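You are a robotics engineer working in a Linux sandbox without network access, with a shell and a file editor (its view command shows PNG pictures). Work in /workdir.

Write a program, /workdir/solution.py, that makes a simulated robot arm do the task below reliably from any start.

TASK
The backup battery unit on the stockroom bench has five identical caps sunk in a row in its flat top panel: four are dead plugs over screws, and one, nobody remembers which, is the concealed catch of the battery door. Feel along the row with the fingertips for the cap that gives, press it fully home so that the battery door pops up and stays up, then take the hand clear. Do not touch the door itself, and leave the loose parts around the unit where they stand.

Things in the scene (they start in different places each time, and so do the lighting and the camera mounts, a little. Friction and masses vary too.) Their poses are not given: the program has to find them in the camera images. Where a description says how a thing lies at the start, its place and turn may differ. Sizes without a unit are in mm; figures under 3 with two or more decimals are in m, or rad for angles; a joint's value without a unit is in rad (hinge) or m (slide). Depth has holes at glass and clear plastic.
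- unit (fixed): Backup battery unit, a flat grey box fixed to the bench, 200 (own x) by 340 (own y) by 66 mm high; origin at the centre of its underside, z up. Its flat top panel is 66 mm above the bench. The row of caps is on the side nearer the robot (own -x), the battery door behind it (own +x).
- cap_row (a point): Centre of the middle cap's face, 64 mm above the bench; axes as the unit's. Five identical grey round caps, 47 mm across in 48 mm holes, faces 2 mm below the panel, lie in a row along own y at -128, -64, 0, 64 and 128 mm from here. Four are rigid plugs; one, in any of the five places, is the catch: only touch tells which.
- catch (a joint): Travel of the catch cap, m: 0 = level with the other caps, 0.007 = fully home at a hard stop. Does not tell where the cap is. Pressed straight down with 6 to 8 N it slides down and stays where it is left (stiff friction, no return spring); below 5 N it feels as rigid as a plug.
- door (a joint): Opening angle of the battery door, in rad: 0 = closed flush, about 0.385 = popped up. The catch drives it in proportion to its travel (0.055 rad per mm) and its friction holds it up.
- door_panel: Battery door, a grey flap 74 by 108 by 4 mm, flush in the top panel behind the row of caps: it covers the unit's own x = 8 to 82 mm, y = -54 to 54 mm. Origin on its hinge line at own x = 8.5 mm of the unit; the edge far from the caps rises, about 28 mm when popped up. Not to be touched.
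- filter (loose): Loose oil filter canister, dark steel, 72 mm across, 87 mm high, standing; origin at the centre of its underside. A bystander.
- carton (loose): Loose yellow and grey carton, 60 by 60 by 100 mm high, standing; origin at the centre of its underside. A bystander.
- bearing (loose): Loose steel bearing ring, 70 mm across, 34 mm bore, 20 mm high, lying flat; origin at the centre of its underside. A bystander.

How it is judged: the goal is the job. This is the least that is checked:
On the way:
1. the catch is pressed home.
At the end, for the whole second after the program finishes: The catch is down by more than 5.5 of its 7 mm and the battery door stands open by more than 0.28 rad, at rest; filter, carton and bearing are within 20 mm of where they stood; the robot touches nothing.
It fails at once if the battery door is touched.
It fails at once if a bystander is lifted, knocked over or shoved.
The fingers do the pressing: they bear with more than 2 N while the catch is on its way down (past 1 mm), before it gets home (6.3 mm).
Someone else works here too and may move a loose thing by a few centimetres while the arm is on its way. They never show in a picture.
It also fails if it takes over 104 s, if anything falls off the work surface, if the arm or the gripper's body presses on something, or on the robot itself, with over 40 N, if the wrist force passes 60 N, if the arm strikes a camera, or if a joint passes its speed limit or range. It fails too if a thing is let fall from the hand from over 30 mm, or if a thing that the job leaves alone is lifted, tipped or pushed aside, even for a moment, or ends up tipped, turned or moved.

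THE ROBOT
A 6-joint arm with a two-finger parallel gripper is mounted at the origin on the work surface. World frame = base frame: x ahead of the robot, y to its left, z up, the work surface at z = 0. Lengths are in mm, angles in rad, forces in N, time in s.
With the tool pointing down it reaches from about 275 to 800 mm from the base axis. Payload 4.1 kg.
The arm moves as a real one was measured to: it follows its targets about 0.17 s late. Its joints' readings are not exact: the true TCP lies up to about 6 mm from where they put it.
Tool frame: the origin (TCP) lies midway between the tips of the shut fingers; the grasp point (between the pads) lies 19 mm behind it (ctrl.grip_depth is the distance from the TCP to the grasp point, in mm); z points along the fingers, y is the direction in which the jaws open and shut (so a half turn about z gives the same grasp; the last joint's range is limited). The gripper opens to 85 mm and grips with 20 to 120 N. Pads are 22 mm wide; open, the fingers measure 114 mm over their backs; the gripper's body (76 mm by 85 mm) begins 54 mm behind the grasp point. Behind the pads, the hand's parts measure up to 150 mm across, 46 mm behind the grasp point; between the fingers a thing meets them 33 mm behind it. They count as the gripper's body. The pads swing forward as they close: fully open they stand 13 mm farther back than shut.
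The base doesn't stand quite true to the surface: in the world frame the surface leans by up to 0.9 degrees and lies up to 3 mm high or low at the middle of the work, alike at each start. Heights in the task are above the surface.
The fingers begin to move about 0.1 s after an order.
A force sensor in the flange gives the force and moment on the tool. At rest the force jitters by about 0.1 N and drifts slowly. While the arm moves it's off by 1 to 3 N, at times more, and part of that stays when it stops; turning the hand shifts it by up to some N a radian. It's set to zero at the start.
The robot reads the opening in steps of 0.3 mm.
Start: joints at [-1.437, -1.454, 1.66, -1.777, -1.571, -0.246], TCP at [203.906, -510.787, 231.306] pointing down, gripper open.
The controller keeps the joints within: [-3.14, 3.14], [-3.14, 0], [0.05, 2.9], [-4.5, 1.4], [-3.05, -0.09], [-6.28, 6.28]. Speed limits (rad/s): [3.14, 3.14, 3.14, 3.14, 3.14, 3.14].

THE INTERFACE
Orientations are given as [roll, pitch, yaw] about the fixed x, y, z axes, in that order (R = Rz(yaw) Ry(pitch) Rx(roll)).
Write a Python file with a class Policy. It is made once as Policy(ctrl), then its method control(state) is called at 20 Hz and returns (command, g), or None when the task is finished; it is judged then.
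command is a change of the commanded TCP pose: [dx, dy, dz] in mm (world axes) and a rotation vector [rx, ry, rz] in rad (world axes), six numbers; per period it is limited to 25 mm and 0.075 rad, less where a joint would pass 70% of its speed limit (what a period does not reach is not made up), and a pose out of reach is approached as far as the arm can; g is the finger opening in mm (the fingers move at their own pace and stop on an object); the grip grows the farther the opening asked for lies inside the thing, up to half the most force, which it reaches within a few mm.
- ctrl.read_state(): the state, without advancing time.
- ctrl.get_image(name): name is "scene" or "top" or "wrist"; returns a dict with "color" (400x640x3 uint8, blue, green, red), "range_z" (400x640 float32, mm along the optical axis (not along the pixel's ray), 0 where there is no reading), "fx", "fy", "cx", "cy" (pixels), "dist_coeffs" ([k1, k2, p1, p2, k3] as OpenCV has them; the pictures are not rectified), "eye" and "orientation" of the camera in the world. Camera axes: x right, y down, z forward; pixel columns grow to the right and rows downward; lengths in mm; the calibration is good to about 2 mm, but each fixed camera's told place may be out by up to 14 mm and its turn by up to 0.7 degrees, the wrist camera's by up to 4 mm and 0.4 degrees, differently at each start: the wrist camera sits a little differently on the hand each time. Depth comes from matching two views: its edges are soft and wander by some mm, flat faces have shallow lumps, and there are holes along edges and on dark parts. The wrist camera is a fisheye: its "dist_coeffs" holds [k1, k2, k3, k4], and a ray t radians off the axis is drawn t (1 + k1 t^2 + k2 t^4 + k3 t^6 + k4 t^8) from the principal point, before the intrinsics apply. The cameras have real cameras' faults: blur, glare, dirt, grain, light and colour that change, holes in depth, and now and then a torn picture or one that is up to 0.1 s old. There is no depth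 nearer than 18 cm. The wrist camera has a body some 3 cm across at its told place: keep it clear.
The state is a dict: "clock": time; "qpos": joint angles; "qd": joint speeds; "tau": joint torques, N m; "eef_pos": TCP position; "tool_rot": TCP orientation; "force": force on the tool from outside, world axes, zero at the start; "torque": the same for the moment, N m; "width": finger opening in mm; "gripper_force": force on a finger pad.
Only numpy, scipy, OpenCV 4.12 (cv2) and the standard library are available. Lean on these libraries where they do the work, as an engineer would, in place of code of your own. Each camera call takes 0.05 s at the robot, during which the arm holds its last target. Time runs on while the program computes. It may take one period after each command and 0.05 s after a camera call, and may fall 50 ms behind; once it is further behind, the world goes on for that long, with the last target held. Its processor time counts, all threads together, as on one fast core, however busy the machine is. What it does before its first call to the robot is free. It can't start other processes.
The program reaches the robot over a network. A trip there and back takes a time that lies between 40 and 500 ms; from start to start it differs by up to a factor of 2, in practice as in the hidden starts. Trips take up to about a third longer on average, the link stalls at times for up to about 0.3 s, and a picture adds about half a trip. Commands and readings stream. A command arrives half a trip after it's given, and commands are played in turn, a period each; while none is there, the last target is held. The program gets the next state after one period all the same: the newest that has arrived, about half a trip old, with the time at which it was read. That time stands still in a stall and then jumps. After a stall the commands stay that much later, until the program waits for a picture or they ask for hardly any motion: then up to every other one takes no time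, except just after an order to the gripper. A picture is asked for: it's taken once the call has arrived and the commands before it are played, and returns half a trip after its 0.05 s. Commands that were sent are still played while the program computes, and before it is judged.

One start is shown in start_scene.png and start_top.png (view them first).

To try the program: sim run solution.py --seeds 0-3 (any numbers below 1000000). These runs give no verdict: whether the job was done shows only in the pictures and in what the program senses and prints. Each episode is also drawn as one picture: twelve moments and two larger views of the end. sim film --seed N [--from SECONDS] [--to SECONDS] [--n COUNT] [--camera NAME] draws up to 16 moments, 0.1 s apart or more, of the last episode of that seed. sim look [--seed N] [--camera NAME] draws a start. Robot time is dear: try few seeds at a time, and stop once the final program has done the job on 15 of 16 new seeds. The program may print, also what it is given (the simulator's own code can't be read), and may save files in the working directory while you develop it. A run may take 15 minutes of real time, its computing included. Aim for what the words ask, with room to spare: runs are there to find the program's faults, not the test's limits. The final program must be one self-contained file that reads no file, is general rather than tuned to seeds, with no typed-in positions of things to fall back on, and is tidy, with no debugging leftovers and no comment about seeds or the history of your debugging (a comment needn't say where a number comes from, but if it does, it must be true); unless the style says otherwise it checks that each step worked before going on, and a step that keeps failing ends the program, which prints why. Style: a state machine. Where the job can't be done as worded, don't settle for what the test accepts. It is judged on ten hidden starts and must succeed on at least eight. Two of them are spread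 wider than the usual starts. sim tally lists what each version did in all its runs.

View /workdir/start_scene.png

View /workdir/start_top.png

```bash
cd /workdir; ls -la; sim --help; sim run --help; sim film --help; sim look --help; nproc; python3 --version
```

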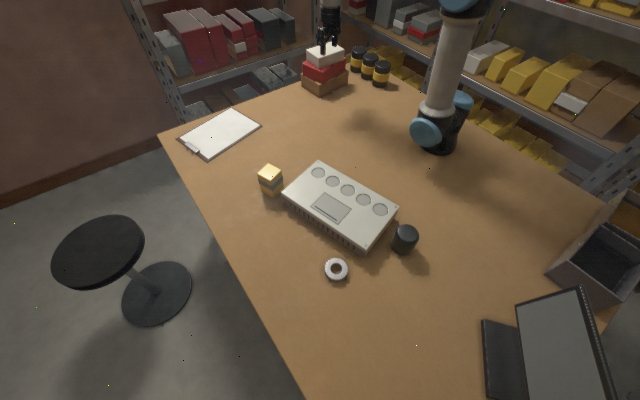

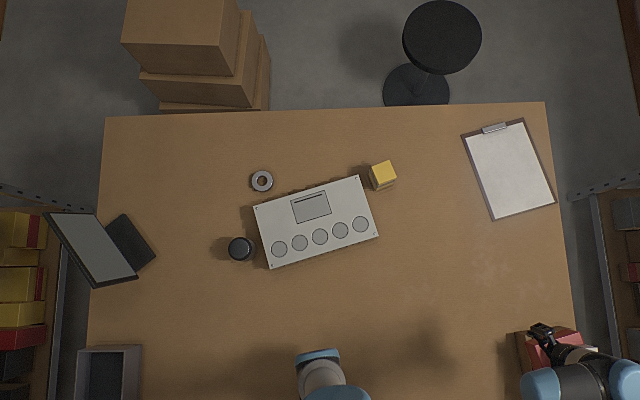

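```text
total 680
drwxr-xr-x  3 agent agent   4096 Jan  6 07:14 .
drwxr-xr-x 23 root  root    4096 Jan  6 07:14 ..
drwxr-xr-x  2 agent agent   4096 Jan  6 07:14 pics
-rw-r--r--  1 agent agent 329196 Jan  1  1970 start_scene.png
-rw-r--r--  1 agent agent 348280 Jan  1  1970 start_top.png
usage: sim [-h] {run,look,film,tally} ...

positional arguments:
  {run,look,film,tally}

options:
  -h, --help            show this help message and exit
usage: sim run [-h] [--seeds SEEDS] [--film] program

positional arguments:
  program

options:
  -h, --help     show this help message and exit
  --seeds SEEDS
  --film
usage: sim film [-h] [--seed SEED] [--from START] [--to STOP] [--n N]
                [--camera CAMERA]

options:
  -h, --help       show this help message and exit
  --seed SEED
  --from START
  --to STOP
  --n N
  --camera CAMERA
usage: sim look [-h] [--seed SEED] [--camera CAMERA]

options:
  -h, --help       show this help message and exit
  --seed SEED
  --camera CAMERA
4
Python 3.13.15
```

```bash
cd /workdir; mkdir -p dev; cat > dev/grab.py <<'E'
import numpy as np, pickle, time
class Policy:
    def __init__(s, ctrl):
        s.c=ctrl
    def control(s, st):
        print(st)
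        d={}
        for n in ("top","scene","wrist"):
            d[n]=s.c.get_image(n)
            print(n,{k:v for k,v in d[n].items() if k not in("color","range_z")}, s.c.read_state()['clock'])
        d['state']=st
        pickle.dump(d,open('/workdir/dev/start_%d.pkl'%(int(time.time()*1000)%10**8),'wb'))
        print(s.c.grip_depth, [a for a in dir(s.c) if not a.startswith('_')])
        return None
E
sim run dev/grab.py --seeds 0-5; ls dev pics; python3 -c "import cv2,scipy,numpy;print(cv2.__version__,scipy.__version__)"; python3 -c "import matplotlib"
```

```text
seed 0: ran (3.55 s)
  peaks (forces smoothed over 0.04 s; joint_speed as a share of its limit): {'wrist_N': 0.02, 'joint_speed': 0.0}
  printed:
    {'clock': 0.0, 'qpos': array([-1.437096, -1.4535  ,  1.660008, -1.777296, -1.5708  , -0.246108]), 'qd': array([ 5.88408367e-04, -3.31780213e-05, -7.85336710e-04, -6.25874606e-04,
           -5.40982558e-04, -2.34812315e-04]), 'tau': array([ 8.74369891e-02, -2.85995588e+01, -2.25459983e+01, -2.50487190e+00,
           -1.21614014e-02,  8.75351693e-03]), 'eef_pos': array([ 203.9073256 , -510.78276005,  231.30185795]), 'tool_rot': array([ 3.14159112e+00,  8.97079868e-06, -1.19098800e+00]), 'force': array([0., 0., 0.]), 'torque': array([-7.12216829e-05, -1.00211183e-03,  6.06187869e-04]), 'gripper_force': 0.0, 'width': 85.488}
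    top {'fx': 386.4222222222222, 'fy': 386.5611111111111, 'cx': 321.1, 'cy': 199.57777777777778, 'dist_coeffs': array([ 8.700e-03, -5.664e-02, -3.500e-04,  8.000e-05,  3.764e-02]), 'eye': array([ 407.48943126,   -5.92053734, 1218.71473617]), 'orientation': array([-2.94910574, -0.01359266, -1.5838303 ])} 0.5083
    scene {'fx': 276.8148148148148, 'fy': 276.8148148148148, 'cx': 319.5, 'cy': 199.5, 'dist_coeffs': array([ 0.001 , -0.0002,  0.    ,  0.    ,  0.    ]), 'eye': array([926.03615171, 459.68701393, 796.60053148]), 'orientation': array([-2.48308452e+00, -2.68726278e-04,  2.54486040e+00])} 1.3
    wrist {'fx': 172.96666666666664, 'fy': 172.96666666666664, 'cx': 319.5, 'cy': 199.5, 'dist_coeffs': array([ 0.1158, -0.0274,  0.    ,  0.    ]), 'eye': array([ 220.03333794, -592.50531537,  374.26403531]), 'orientation': array([ 2.81728480e+00,  1.50924682e-04, -2.76153288e+00])} 2.0333
    18.700000000000003 ['MotionError', 'get_image', 'grip_depth', 'read_state']
seed 1: ran (3.69 s)
  peaks (forces smoothed over 0.04 s; joint_speed as a share of its limit): {'wrist_N': 0.02, 'joint_speed': 0.0}
  printed:
    {'clock': 0.0, 'qpos': array([-1.437096, -1.4535  ,  1.659996, -1.777296, -1.5708  , -0.246096]), 'qd': array([ 6.56495856e-05,  3.35330461e-04, -6.73841274e-04, -3.42716118e-04,
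            9.13691954e-04,  4.24789217e-04]), 'tau': array([ 9.21605836e-02, -2.86281223e+01, -2.25352174e+01, -2.50163704e+00,
            1.19089850e-02,  2.03250317e-02]), 'eef_pos': array([ 203.90789151, -510.78696746,  231.307662  ]), 'tool_rot': array([ 3.14158820e+00, -2.66767054e-06, -1.19100000e+00]), 'force': array([0., 0., 0.]), 'torque': array([0.01161505, 0.00774292, 0.00437668]), 'gripper_force': 0.0, 'width': 85.488}
    top {'fx': 386.4222222222222, 'fy': 386.5611111111111, 'cx': 321.1, 'cy': 199.57777777777778, 'dist_coeffs': array([ 8.700e-03, -5.664e-02, -3.500e-04,  8.000e-05,  3.764e-02]), 'eye': array([ 379.98566529,    7.85614997, 1233.05284344]), 'orientation': array([-2.94039029e+00, -2.53994545e-03, -1.59030867e+00])} 0.5167
    scene {'fx': 276.8148148148148, 'fy': 276.8148148148148, 'cx': 319.5, 'cy': 199.5, 'dist_coeffs': array([ 0.001 , -0.0002,  0.    ,  0.    ,  0.    ]), 'eye': array([932.61764551, 440.02777009, 750.85576865]), 'orientation': array([-2.48469935,  0.00741718,  2.51220577])} 1.3333
    wrist {'fx': 172.96666666666664, 'fy': 172.96666666666664, 'cx': 319.5, 'cy': 199.5, 'dist_coeffs': array([ 0.1158, -0.0274,  0.    ,  0.    ]), 'eye': array([ 220.03193598, -592.50540243,  374.25979661]), 'orientation': array([ 2.81728503e+00,  1.51037551e-04, -2.76153302e+00])} 2.1
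    18.700000000000003 ['MotionError', 'get_image', 'grip_depth', 'read_state']
seed 2: ran (3.57 s)
  peaks (forces smoothed over 0.04 s; joint_speed as a share of its limit): {'wrist_N': 0.02, 'joint_speed': 0.0}
  printed:
    {'clock': 0.0, 'qpos': array([-1.437096, -1.4535  ,  1.659996, -1.777296, -1.5708  , -0.246096]), 'qd': array([-2.86203179e-05, -1.36648002e-04,  4.52415164e-04, -3.85047840e-05,
            5.47398390e-04, -7.90667816e-04]), 'tau': array([ 8.75152403e-02, -2.86473231e+01, -2.25468495e+01, -2.50530614e+00,
           -1.01848998e-02, -1.56500717e-02]), 'eef_pos': array([ 203.90789151, -510.78696746,  231.307662  ]), 'tool_rot': array([ 3.14158820e+00, -2.66767054e-06, -1.19100000e+00]), 'force': array([0., 0., 0.]), 'torque': array([-0.0001783 ,  0.00168741,  0.00127247]), 'gripper_force': 0.0, 'width': 85.488}
    top {'fx': 386.4222222222222, 'fy': 386.5611111111111, 'cx': 321.1, 'cy': 199.57777777777778, 'dist_coeffs': array([ 8.700e-03, -5.664e-02, -3.500e-04,  8.000e-05,  3.764e-02]), 'eye': array([ 398.32675985,   21.16614918, 1247.2636242 ]), 'orientation': array([-2.94207993, -0.0379978 , -1.5579514 ])} 0.5167
    scene {'fx': 276.8148148148148, 'fy': 276.8148148148148, 'cx': 319.5, 'cy': 199.5, 'dist_coeffs': array([ 0.001 , -0.0002,  0.    ,  0.    ,  0.    ]), 'eye': array([942.93902807, 472.00832922, 774.39986245]), 'orientation': array([-2.46517553,  0.02547804,  2.53258934])} 1.2083
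    wrist {'fx': 172.96666666666664, 'fy': 172.96666666666664, 'cx': 319.5, 'cy': 199.5, 'dist_coeffs': array([ 0.1158, -0.0274,  0.    ,  0.    ]), 'eye': array([ 220.03148232, -592.51137554,  374.25487396]), 'orientation': array([ 2.81728463e+00,  1.51034323e-04, -2.76153281e+00])} 2.0417
    18.700000000000003 ['MotionError', 'get_image', 'grip_depth', 'read_state']
seed 3: ran (3.92 s)
  peaks (forces smoothed over 0.04 s; joint_speed as a share of its limit): {'wrist_N': 0.02, 'joint_speed': 0.0}
  printed:
    {'clock': 0.0, 'qpos': array([-1.437096, -1.4535  ,  1.659996, -1.777296, -1.5708  , -0.246096]), 'qd': array([-1.53114146e-04,  5.79775745e-04,  5.44228537e-05,  1.11975283e-04,
           -5.99946027e-05, -6.13143700e-04]), 'tau': array([ 6.92840876e-02, -2.86795822e+01, -2.25517568e+01, -2.48086841e+00,
            9.39863491e-05, -3.08318553e-03]), 'eef_pos': array([ 203.90789151, -510.78696746,  231.307662  ]), 'tool_rot': array([ 3.14158820e+00, -2.66767054e-06, -1.19100000e+00]), 'force': array([0., 0., 0.]), 'torque': array([-0.00914388,  0.00143218,  0.00697061]), 'gripper_force': 0.0, 'width': 85.488}
    top {'fx': 386.4222222222222, 'fy': 386.5611111111111, 'cx': 321.1, 'cy': 199.57777777777778, 'dist_coeffs': array([ 8.700e-03, -5.664e-02, -3.500e-04,  8.000e-05,  3.764e-02]), 'eye': array([ 410.4300972 ,    4.85792991, 1246.77942325]), 'orientation': array([-2.97513906, -0.01105701, -1.54738676])} 0.575
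    scene {'fx': 276.8148148148148, 'fy': 276.8148148148148, 'cx': 319.5, 'cy': 199.5, 'dist_coeffs': array([ 0.001 , -0.0002,  0.    ,  0.    ,  0.    ]), 'eye': array([944.75205104, 458.39904072, 776.43968241]), 'orientation': array([-2.47134452,  0.0213555 ,  2.53152511])} 1.525
    wrist {'fx': 172.96666666666664, 'fy': 172.96666666666664, 'cx': 319.5, 'cy': 199.5, 'dist_coeffs': array([ 0.1158, -0.0274,  0.    ,  0.    ]), 'eye': array([ 220.03274436, -592.50704825,  374.26110865]), 'orientation': array([ 2.81728462e+00,  1.50947734e-04, -2.76153266e+00])} 2.35
    18.700000000000003 ['MotionError', 'get_image', 'grip_depth', 'read_state']
seed 4: ran (3.65 s)
  peaks (forces smoothed over 0.04 s; joint_speed as a share of its limit): {'wrist_N': 0.02, 'joint_speed': 0.0}
  printed:
    {'clock': 0.0, 'qpos': array([-1.437096, -1.4535  ,  1.659996, -1.777296, -1.5708  , -0.246096]), 'qd': array([ 1.27767955e-04,  3.81080167e-04, -2.43326865e-04, -6.48687138e-04,
           -2.59565423e-04, -5.49920420e-05]), 'tau': array([ 8.37164673e-02, -2.86642239e+01, -2.25518544e+01, -2.49666806e+00,
           -2.96651831e-02, -1.18792877e-02]), 'eef_pos': array([ 203.90789151, -510.78696746,  231.307662  ]), 'tool_rot': array([ 3.14158820e+00, -2.66767054e-06, -1.19100000e+00]), 'force': array([0., 0., 0.]), 'torque': array([ 0.00162205, -0.00303378,  0.0141966 ]), 'gripper_force': 0.0, 'width': 85.488}
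    top {'fx': 386.4222222222222, 'fy': 386.5611111111111, 'cx': 321.1, 'cy': 199.57777777777778, 'dist_coeffs': array([ 8.700e-03, -5.664e-02, -3.500e-04,  8.000e-05,  3.764e-02]), 'eye': array([ 382.68235611,   -6.40834319, 1233.14539627]), 'orientation': array([-2.93977290e+00,  1.50100783e-03, -1.56425416e+00])} 0.5917
    scene {'fx': 276.8148148148148, 'fy': 276.8148148148148, 'cx': 319.5, 'cy': 199.5, 'dist_coeffs': array([ 0.001 , -0.0002,  0.    ,  0.    ,  0.    ]), 'eye': array([941.42340079, 481.13745729, 782.61728798]), 'orientation': array([-2.45239068,  0.01488949,  2.49989972])} 1.3583
    wrist {'fx': 172.96666666666664, 'fy': 172.96666666666664, 'cx': 319.5, 'cy': 199.5, 'dist_coeffs': array([ 0.1158, -0.0274,  0.    ,  0.    ]), 'eye': array([ 220.03162149, -592.50342424,  374.25966464]), 'orientation': array([ 2.81728494e+00,  1.50991735e-04, -2.76153259e+00])} 2.0917
    18.700000000000003 ['MotionError', 'get_image', 'grip_depth', 'read_state']
seed 5: ran (3.08 s)
  peaks (forces smoothed over 0.04 s; joint_speed as a share of its limit): {'wrist_N': 0.02, 'joint_speed': 0.0}
  printed:
    {'clock': 0.0, 'qpos': array([-1.437096, -1.4535  ,  1.659996, -1.777308, -1.5708  , -0.246108]), 'qd': array([ 0.0004158 ,  0.00099989, -0.00039685, -0.00098597,  0.00032233,
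           -0.0002467 ]), 'tau': array([ 8.58710616e-02, -2.87041465e+01, -2.25736719e+01, -2.48662836e+00,
           -3.55114703e-02,  1.01816074e-02]), 'eef_pos': array([ 203.90832885, -510.79021897,  231.30886203]), 'tool_rot': array([ 3.14158527e+00, -1.43060328e-05, -1.19098800e+00]), 'force': array([0., 0., 0.]), 'torque': array([-0.01366268, -0.00480531, -0.00116562]), 'gripper_force': 0.0, 'width': 85.488}
    top {'fx': 386.4222222222222, 'fy': 386.5611111111111, 'cx': 321.1, 'cy': 199.57777777777778, 'dist_coeffs': array([ 8.700e-03, -5.664e-02, -3.500e-04,  8.000e-05,  3.764e-02]), 'eye': array([ 394.16477799,   16.96022062, 1222.95306521]), 'orientation': array([-2.95088622, -0.02858871, -1.59237182])} 0.475
    scene {'fx': 276.8148148148148, 'fy': 276.8148148148148, 'cx': 319.5, 'cy': 199.5, 'dist_coeffs': array([ 0.001 , -0.0002,  0.    ,  0.    ,  0.    ]), 'eye': array([936.30923343, 452.31879537, 779.31078845]), 'orientation': array([-2.46904451, -0.00326644,  2.5843591 ])} 1.05
    wrist {'fx': 172.96666666666664, 'fy': 172.96666666666664, 'cx': 319.5, 'cy': 199.5, 'dist_coeffs': array([ 0.1158, -0.0274,  0.    ,  0.    ]), 'eye': array([ 220.0324207 , -592.51149261,  374.25760607]), 'orientation': array([ 2.81728471e+00,  1.50983294e-04, -2.76153286e+00])} 1.5917
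    18.700000000000003 ['MotionError', 'get_image', 'grip_depth', 'read_state']
6 run
dev:
grab.py
start_19691974.pkl
start_19692060.pkl
start_19692126.pkl
start_19692210.pkl
start_19696143.pkl
start_19696168.pkl

pics:
4.12.0 1.16.1
Traceback (most recent call last):
  File "<string>", line 1, in <module>
    import matplotlib
ModuleNotFoundError: No module named 'matplotlib'
```

```bash
cd /workdir; cat > dev/v.py <<'E'
import pickle,glob,cv2,numpy as np
from scipy.spatial.transform import Rotation as R
rows=[]
for f in sorted(glob.glob('dev/start_*.pkl')):
    d=pickle.load(open(f,'rb')); im=d['top']
    K=np.array([[im['fx'],0,im['cx']],[0,im['fy'],im['cy']],[0,0,1]])
    u,v=np.meshgrid(np.arange(640),np.arange(400))
    p=cv2.undistortPoints(np.stack([u,v],-1).reshape(-1,1,2).astype(np.float32),K,im['dist_coeffs']).reshape(400,640,2)
    P=np.dstack([p,np.ones((400,640))])*im['range_z'][...,None]
    W=P@R.from_euler('xyz',im['orientation']).as_matrix().T+im['eye']
    h=cv2.applyColorMap(np.clip((W[...,2]+30)*255/150,0,255).astype(np.uint8),cv2.COLORMAP_JET); h[im['range_z']==0]=0
    rows.append(np.hstack([im['color'][80:360,140:500],h[80:360,140:500]]))
cv2.imwrite('dev/o.png',np.vstack([np.hstack(rows[i:i+2]) for i in (0,2,4)]))
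cv2.imwrite('dev/w.png',d['wrist']['color'])
st=d['state'];Rt=R.from_euler('xyz',st['tool_rot']).as_matrix()
print(Rt.T@(d['wrist']['eye']-st['eef_pos']), Rt.T@R.from_euler('xyz',d['wrist']['orientation']).as_matrix())
E
python3 dev/v.py
```

View /workdir/dev/o.png

View /workdir/dev/w.png

```text
[  81.87130838   15.32073127 -142.95171595] [[ 2.63738937e-04 -9.47870656e-01 -3.18655222e-01]
 [ 9.99999953e-01  2.99525311e-04 -6.33045570e-05]
 [ 1.55449836e-04 -3.18655191e-01  9.47870690e-01]]
```

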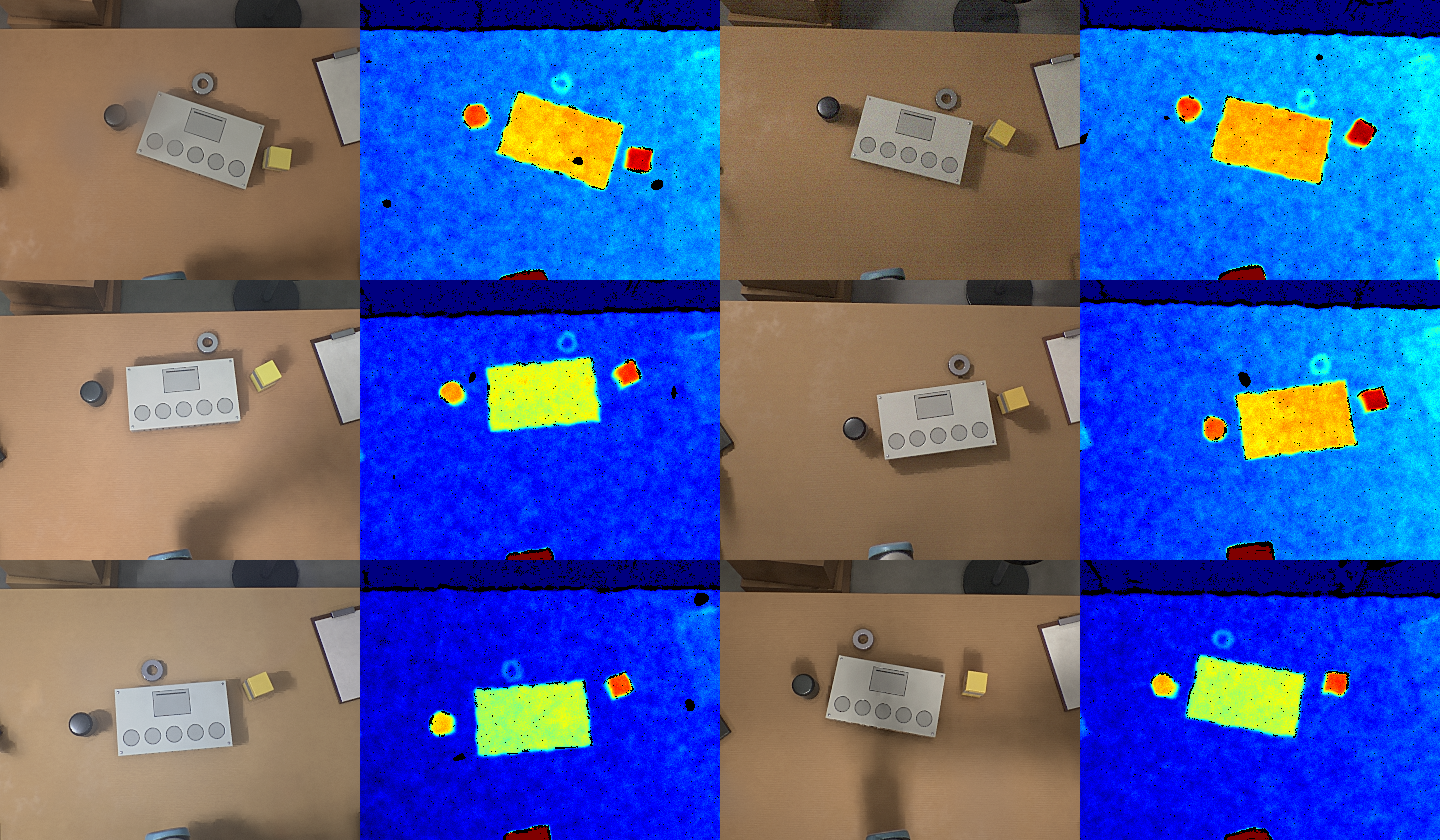

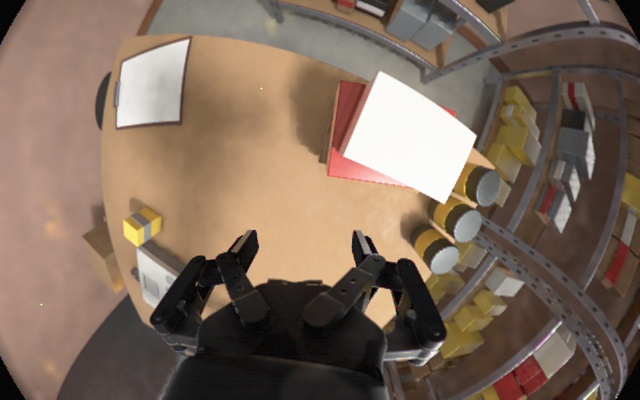

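```bash
cd /workdir; cat > dev/per.py <<'E'
import cv2, numpy as np
from scipy.spatial.transform import Rotation
UNIT_SIZE=(200.,340.); UNIT_HEIGHT=66.
class View:
    def __init__(self, image):
        self.color, self.depth = image["color"], image["range_z"]
        self.K = np.array([[image["fx"], 0, image["cx"]], [0, image["fy"], image["cy"]], [0, 0, 1.0]])
        self.dist = np.asarray(image["dist_coeffs"], float)
        self.fisheye = len(self.dist) == 4
        self.eye = np.asarray(image["eye"], float)
        self.rot = Rotation.from_euler("xyz", image["orientation"]).as_matrix()
    def project(self, points):
        local = ((points.reshape(-1, 3) - self.eye) @ self.rot).reshape(-1, 1, 3)
        model = cv2.fisheye if self.fisheye else cv2
        pixels = model.projectPoints(local, np.zeros(3), np.zeros(3), self.K, self.dist)[0]
        return pixels.reshape(points.shape[:-1] + (2,))
    def cloud(self, step):
        rows, cols = np.nonzero(self.depth[::step, ::step])
        rows, cols = rows*step, cols*step
        pixels = np.stack([cols, rows], -1).reshape(-1, 1, 2).astype(float)
        model = cv2.fisheye if self.fisheye else cv2
        rays = model.undistortPoints(pixels, self.K, self.dist).reshape(-1, 2)
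        local = np.c_[rays, np.ones(len(rays))] * self.depth[rows, cols][:, None]
        return local @ self.rot.T + self.eye
def fit_plane(points, bands):
    A=np.c_[points[:,:2],np.ones(len(points))]
    c=np.array([0,0,np.median(points[:,2])])
    for b in bands:
        k=np.abs(A@c-points[:,2])<b
        c=np.linalg.lstsq(A[k],points[k,2],rcond=None)[0]
    return c
def find_unit(view):
    P=view.cloud(1)
    P=P[(P[:,0]>150)&(P[:,0]<950)&(np.abs(P[:,1])<550)&(P[:,2]>-80)&(P[:,2]<200)]
    c=fit_plane(P[::7],(30,15,8))
    h=P[:,2]-P[:,:2]@c[:2]-c[2]
    top=P[np.abs(h-UNIT_HEIGHT)<12]
    cell=4.
    g=np.zeros((201,276),np.uint8)
    g[((top[:,0]-150)/cell).astype(int),((top[:,1]+550)/cell).astype(int)]=1
    g=cv2.morphologyEx(g,cv2.MORPH_CLOSE,np.ones((3,3),np.uint8))
    g=cv2.morphologyEx(g,cv2.MORPH_OPEN,cv2.getStructuringElement(cv2.MORPH_ELLIPSE,(7,7)))
    out=[]
    for ct in cv2.findContours(g,cv2.RETR_EXTERNAL,cv2.CHAIN_APPROX_SIMPLE)[0]:
        xy=(ct[:,0,::-1]+.5)*cell+[150,-550]
        ce,sz,a=cv2.minAreaRect(xy.astype(np.float32))
        out.append((np.round(ce,1),np.round(sz),round(a,1),cv2.contourArea(ct)*16/68000))
    return c,out
if __name__=="__main__":
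    import pickle,glob,time
    for f in sorted(glob.glob('dev/start_*.pkl')):
        d=pickle.load(open(f,'rb'));t=time.time();c,o=find_unit(View(d['top']));print(c,c@[550,0,1],o,time.time()-t)
        c,o=find_unit(View(d['scene']));print('   scene',c,c@[550,0,1],[x for x in o if x[3]>.3])
E
python3 dev/per.py
```

```text
[ 0.00431557 -0.0114613   3.9677053 ] 6.341269157099195 [(array([574.8, -81.8]), array([341., 204.]), 70.0, 0.9283529411764706)] 0.04269981384277344
   scene [-8.23494337e-04 -4.46167953e-03  5.09162380e+00] 4.638701916557683 [(array([551.7, -87.7]), array([355., 205.]), 72.1, 0.9707058823529412)]
[ 0.01255652 -0.010515    2.27039446] 9.176477978389126 [(array([577.1, -54.8]), array([340., 204.]), 77.6, 0.9345882352941176)] 0.03168368339538574
   scene [ 7.84518961e-03 -2.17142938e-03 -1.52567388e+01] -10.941884496874273 [(array([560.3, -48.5]), array([346., 205.]), 76.9, 0.961764705882353)]
[ 5.04952101e-03 -2.78315467e-03 -8.86214828e+00] -6.084911724387856 [(array([640.6,  -2.5]), array([204., 337.]), 4.2, 0.9396470588235294)] 0.03226757049560547
   scene [ 9.73041784e-03 -6.86520316e-03 -1.58987073e+01] -10.546977477745536 [(array([654.3, -22.3]), array([211., 350.]), 3.4, 0.9929411764705882)]
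[ 0.0047619  -0.02122208  1.99995615] 4.619001617212471 [(array([ 552.4, -108.6]), array([203., 341.]), 9.2, 0.9315294117647058)] 0.02957296371459961
   scene [ 1.00231602e-02 -1.70704770e-02 -1.08191526e+01] -5.3064145091011685 [(array([ 549.5, -100.6]), array([214., 347.]), 9.1, 0.9978823529411764)]
[ 5.96573132e-03 -1.27700170e-02 -1.58373935e+01] -12.55624122505504 [(array([503.5,  10.1]), array([200., 340.]), 3.8, 0.9294117647058824)] 0.029508352279663086
   scene [ 1.98993131e-03 -1.82108869e-02  8.44086236e+00] 9.535324581554228 [(array([511.2,   3. ]), array([209., 344.]), 4.4, 0.988)]
[ 3.28034231e-03 -1.20006954e-02 -1.07433123e+01] -8.939124058838734 [(array([575.6,  45.4]), array([339., 201.]), 80.5, 0.9216470588235294)] 0.02962327003479004
   scene [ 1.24201158e-03 -1.23343553e-02  1.25362890e+01] 13.219395340611337 [(array([579.7,  45.2]), array([345., 208.]), 81.0, 0.964)]
```

```bash
cd /workdir; (sed '/^if __name__/,$d' dev/per.py; cat <<'E'
import pickle,time
class Policy:
    def __init__(s, ctrl):
        s.c=ctrl; s.g=s.run(); s.log=[]; s.imgs=[]; s.pos=None
    def control(s, st):
        s.st=st
        if s.pos is None:
            s.pos=np.array(st['eef_pos']); s.rot=Rotation.from_euler('xyz',st['tool_rot'])
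        s.log.append(np.r_[st['clock'],s.pos,st['eef_pos'],st['force'],st['width'],st['torque']])
        try: return next(s.g),0.
        except StopIteration:
            pickle.dump((np.array(s.log),s.imgs),open('/workdir/dev/view_%d.pkl'%(int(time.time()*1000)%10**8),'wb'))
    def move(s,p,yaw,v=250):
        d=np.array(p)-s.pos; R1=Rotation.from_euler('xyz',[np.pi,0,yaw]); r=(R1*s.rot.inv()).as_rotvec()
        n=int(max(np.linalg.norm(d)/v*1.57,np.linalg.norm(r)/0.8*1.57,0.5)*20)
        for w in np.diff((1-np.cos(np.linspace(0,np.pi,n+1)))/2):
            s.pos=s.pos+w*d
            yield np.r_[w*d,w*r]
        s.rot=R1
    def wait(s,t):
        for _ in range(int(t*20)): yield np.zeros(6)
    def run(s):
        im=s.c.get_image('top'); s.imgs.append((im,s.st))
        c,o=find_unit(View(im)); ce,sz,a,_=max(o,key=lambda x:x[3])
        yaw=np.radians(a if sz[0]<sz[1] else a-90); print(ce,yaw)
        ex=np.array([np.cos(yaw),np.sin(yaw)])
        yield from s.move(s.pos+[0,0,40],-1.191)
        for back,z in ((110,190),(110,130),(50,110)):
            yield from s.move([*(ce-back*ex),z],yaw)
            yield from s.wait(1.2)
            s.imgs.append((s.c.get_image('wrist'),s.st))
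            print(s.pos,s.st['eef_pos'],s.st['force'],s.st['clock'],s.st['qpos'])
E
) > dev/view.py; sim run dev/view.py --seeds 0-1
cat > dev/v2.py <<'E'
import pickle,glob,cv2,numpy as np
rows=[]
for f in sorted(glob.glob('dev/view_*.pkl')):
    l,ims=pickle.load(open(f,'rb'))
    rows.append(np.vstack([i['color'] for i,_ in ims[1:]]))
cv2.imwrite('dev/o.png',np.hstack(rows))
E
python3 dev/v2.py
```

View /workdir/dev/o.png

```text
seed 0: ran (12.82 s)
  peaks (forces smoothed over 0.04 s; joint_speed as a share of its limit): {'wrist_N': 1.29, 'joint_speed': 0.18}
  printed:
    [574.8 -81.8] -0.3490658503988659
    [471.43381171 -44.17778423 190.        ] [471.43237332 -44.18197527 190.00801721] [-7.14711445 -2.00281242 -0.06290278] 5.6417 [-0.380364 -1.612356  1.93482  -1.893276 -1.5708   -0.031284]
    [471.43381171 -44.17778423 130.        ] [471.43468907 -44.18290119 130.00787909] [-5.70948069 -0.72049283 -0.37416947] 8.1083 [-0.380364 -1.551312  2.041392 -2.060892 -1.5708   -0.031284]
    [527.81536896 -64.69899283 110.        ] [527.80973134 -64.70281338 109.99996151] [-6.90437701 -1.21969355 -0.08247346] 10.5667 [-0.376716 -1.390716  1.919412 -2.099496 -1.5708   -0.027636]
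seed 1: ran (13.13 s)
  peaks (forces smoothed over 0.04 s; joint_speed as a share of its limit): {'wrist_N': 1.04, 'joint_speed': 0.18}
  printed:
    [640.6  -2.5] 0.07330382858376185
    [530.89540751 -10.55620168 190.        ] [530.88845681 -10.56102212 189.99681617] [1.341261   5.99317523 0.2037498 ] 5.925 [-0.275004 -1.473072  1.791096 -1.888812 -1.5708   -0.3483  ]
    [530.89540751 -10.55620168 130.        ] [530.89688239 -10.5569929  130.00315495] [2.73370874 5.91506812 0.72758608] 8.3583 [-0.274992 -1.41642   1.892184 -2.046564 -1.5708   -0.3483  ]
    [590.73427614  -6.16190986 110.        ] [590.72139806  -6.16572684 109.99796862] [2.02125224 6.68764254 0.27338682] 10.8083 [-0.239256 -1.261308  1.751088 -2.060568 -1.5708   -0.312552]
seed 0 drawn, picture: /workdir/pics/film_8_0.png
seed 1 drawn, picture: /workdir/pics/film_8_1.png
2 run
```

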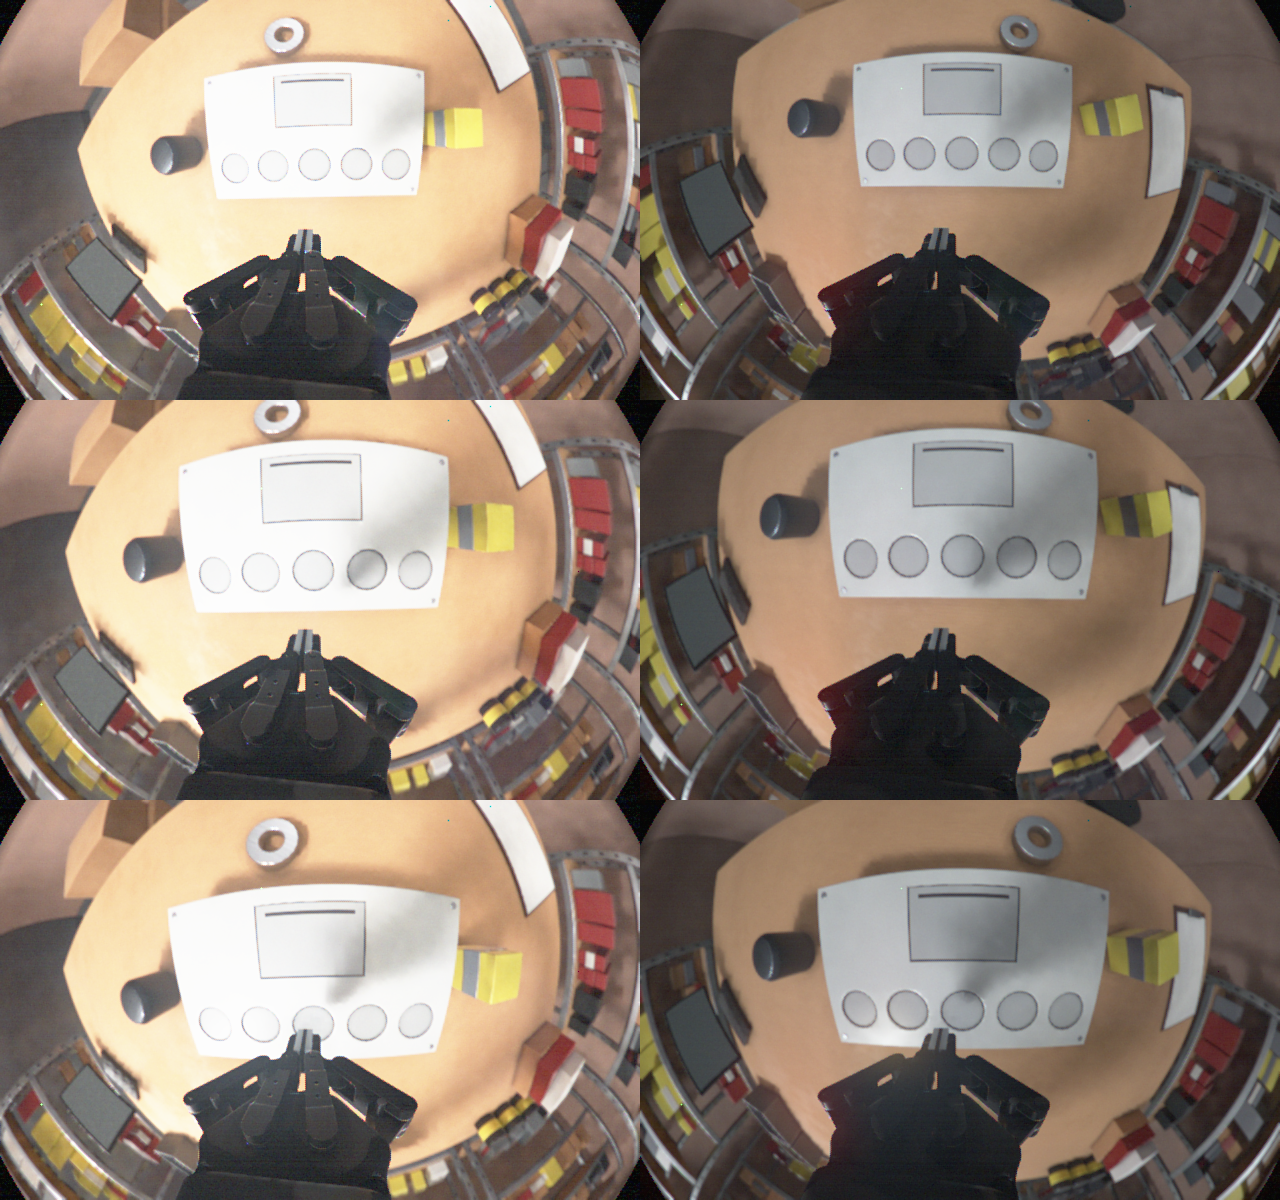

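```bash
cd /workdir; cat > dev/per2.py <<'E'
CAP_OFFSETS=np.array([-128.,-64,0,64,128]); RING_RADIUS=23.75
def axes(yaw):
    return np.array([np.cos(yaw), np.sin(yaw), 0.0]), np.array([-np.sin(yaw), np.cos(yaw), 0.0])
def find_row(view, centre, yaw, dbg=None):
    across, along = axes(yaw)
    a, b = np.meshgrid(np.arange(-75., 76), np.arange(-200., 201), indexing="ij")
    pixels = view.project(centre + a[..., None] * across + b[..., None] * along).astype(np.float32)
    grey = cv2.cvtColor(view.color, cv2.COLOR_BGR2GRAY).astype(np.float32)
    flat = cv2.GaussianBlur(cv2.remap(grey, pixels, None, cv2.INTER_CUBIC), (0, 0), 0.8)
    lines = cv2.morphologyEx(np.log(np.maximum(flat,0) + 20), cv2.MORPH_BLACKHAT, np.ones((7, 7), np.uint8))
    lines = np.minimum(lines, np.percentile(lines, 96))
    r = np.hypot(*np.mgrid[-30:31, -30:31])
    ring = np.exp(-0.5 * ((r - RING_RADIUS) / 1.3) ** 2).astype(np.float32)
    score = cv2.matchTemplate(cv2.copyMakeBorder(lines,30,30,30,30,cv2.BORDER_CONSTANT), ring, cv2.TM_CCOEFF_NORMED)
    peaks = np.argwhere((score == cv2.dilate(score, np.ones((41, 41), np.uint8))) & (score > 0.25))
    found=[]
    for i,j in peaks:
        if not(0<i<150 and 0<j<400): continue
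        w=score[i-1:i+2,j-1:j+2]
        di=0.5*(w[0,1]-w[2,1])/(w[0,1]-2*w[1,1]+w[2,1]); dj=0.5*(w[1,0]-w[1,2])/(w[1,0]-2*w[1,1]+w[1,2])
        found.append((i+di-75,j+dj-200,score[i,j]))
    found=np.array(sorted(found,key=lambda f:f[1]))
    if dbg is not None: dbg.append(np.hstack([flat,lines/lines.max()*255,np.clip(score,0,1)*255])); print(np.round(found,2).tolist())
    found=found[found[:,2]>.35]
    slot=np.round(found[:,1]/64)*64
    (sa,sb),(a0,b0)=np.polyfit(slot,found[:,:2],1)
    scale=np.hypot(sa,sb)
    seen=centre+a0*across+b0*along
    return view.eye+(seen-view.eye)/scale, yaw+np.arctan2(-sa,sb)
E
cat > dev/v3.py <<'E'
exec(open('dev/per.py').read().split('if __name__')[0]); exec(open('dev/per2.py').read())
import pickle,glob,time
dbg=[]
for f in sorted(glob.glob('dev/view_*.pkl')):
    l,ims=pickle.load(open(f,'rb'))
    c,o=find_unit(View(ims[0][0])); ce,sz,a,_=max(o,key=lambda x:x[3]);yaw=np.radians(a if sz[0]<sz[1] else a-90)
    for im,st in ims[1:]:
        v=View(im);t=time.time()
        p,y=find_row(v,np.r_[ce,65]-50*axes(yaw)[0],yaw,dbg)
        t=time.time()-t
        P=v.cloud(2);ac,al=axes(y);k=(abs((P-p)@ac-40)<70)&(abs((P-p)@al)<150)&(abs(P[:,2]-66)<20)
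        pl=fit_plane(P[k],(8,4)) if k.sum()>50 else np.zeros(3)
        print(p,y,t,(p[:2]-ce)@ac[:2],'depth',k.sum(),pl[:2],pl@[*p[:2],1])
cv2.imwrite('dev/o.png',np.vstack(dbg))
E
python3 dev/v3.py
```

View /workdir/dev/o.png

```text
[[27.85, -165.75, 0.26], [-8.12, -138.19, 0.94], [-40.99, -105.85, 0.26], [22.81, -104.87, 0.27], [62.0, -84.6, 0.27], [-9.51, -72.49, 0.91], [-42.41, -40.31, 0.27], [71.57, -39.17, 0.26], [-11.07, -6.8, 0.96], [-43.99, 25.11, 0.27], [69.6, 28.8, 0.29], [-12.56, 58.74, 0.91], [-45.78, 90.29, 0.25], [-14.1, 123.96, 0.86], [67.29, 152.36, 0.28]]
[515.70438283 -67.90840683  71.41425046] -0.32615541786679086 0.01727771759033203 -60.43107985443308 depth 4432 [ 0.02617368 -0.01345455] 72.04015699512897
[[-7.98, -139.4, 0.91], [-40.92, -106.64, 0.27], [22.72, -105.91, 0.26], [62.76, -85.7, 0.25], [-9.57, -73.48, 0.89], [-42.34, -40.98, 0.25], [71.52, -40.29, 0.26], [-10.98, -7.13, 0.96], [-44.41, 24.91, 0.28], [69.91, 29.02, 0.28], [-12.59, 58.82, 0.93], [60.62, 74.15, 0.25], [-45.68, 90.64, 0.26], [-14.16, 124.5, 0.85]]
[515.78314106 -68.39010938  71.3887661 ] -0.3257596524997459 0.012337923049926758 -60.204585996092746 depth 4354 [ 0.02743107 -0.01371853] 71.87904377242558
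[[66.41, -176.05, 0.28], [-10.65, -140.21, 0.85], [-42.72, -107.07, 0.27], [61.44, -85.78, 0.26], [-11.95, -73.61, 0.92], [68.71, -40.58, 0.3], [-13.09, -7.15, 0.59], [67.33, 29.23, 0.29], [-14.75, 59.1, 0.88], [-49.81, 89.51, 0.25], [-16.25, 124.61, 0.76]]
[515.68299138 -68.49767416  71.38297194] -0.3279207412058845 0.010840415954589844 -60.25125376378918 depth 4010 [ 0.02900792 -0.01457176] 71.84889661423932
[[5.7, -150.1, 0.92], [37.72, -117.47, 0.26], [-26.42, -116.6, 0.3], [6.09, -83.9, 0.95], [-26.03, -50.8, 0.27], [6.2, -18.04, 0.95], [-25.7, 14.89, 0.27], [6.51, 47.28, 0.92], [-25.0, 80.0, 0.28], [6.72, 112.29, 0.88]]
[598.68855949 -24.04309619  71.51656039] 0.06954963976699892 0.012490272521972656 -43.307222292053865 depth 4454 [ 0.02460122 -0.01270323] 70.79722905130905
[[5.91, -151.44, 0.92], [37.98, -117.99, 0.27], [-26.15, -117.74, 0.28], [6.18, -84.7, 0.93], [-26.43, -51.49, 0.26], [6.32, -18.57, 0.91], [-25.75, 14.8, 0.26], [6.69, 47.44, 0.93], [-25.11, 80.02, 0.27], [6.94, 112.66, 0.89]]
[598.97735014 -24.41762167  71.40203161] 0.06943094662253008 0.010654926300048828 -43.04290477518543 depth 3794 [ 0.02553175 -0.01193044] 70.91178997680377
[[2.86, -152.36, 0.86], [-28.4, -117.7, 0.27], [3.72, -84.94, 0.92], [-27.97, -51.26, 0.27], [4.46, -18.31, 0.86], [4.81, 47.7, 0.92], [-27.06, 80.12, 0.28], [5.25, 112.83, 0.87], [50.94, 166.5, 0.28]]
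[599.01900804 -24.493222    71.53299125] 0.06444470307830383 0.010806798934936523 -42.91104222120037 depth 3678 [ 0.02770615 -0.01191155] 71.05303763520637
[ WARN:0@0.326] global loadsave.cpp:1063 imwrite_ Unsupported depth image for selected encoder is fallbacked to CV_8U.
```

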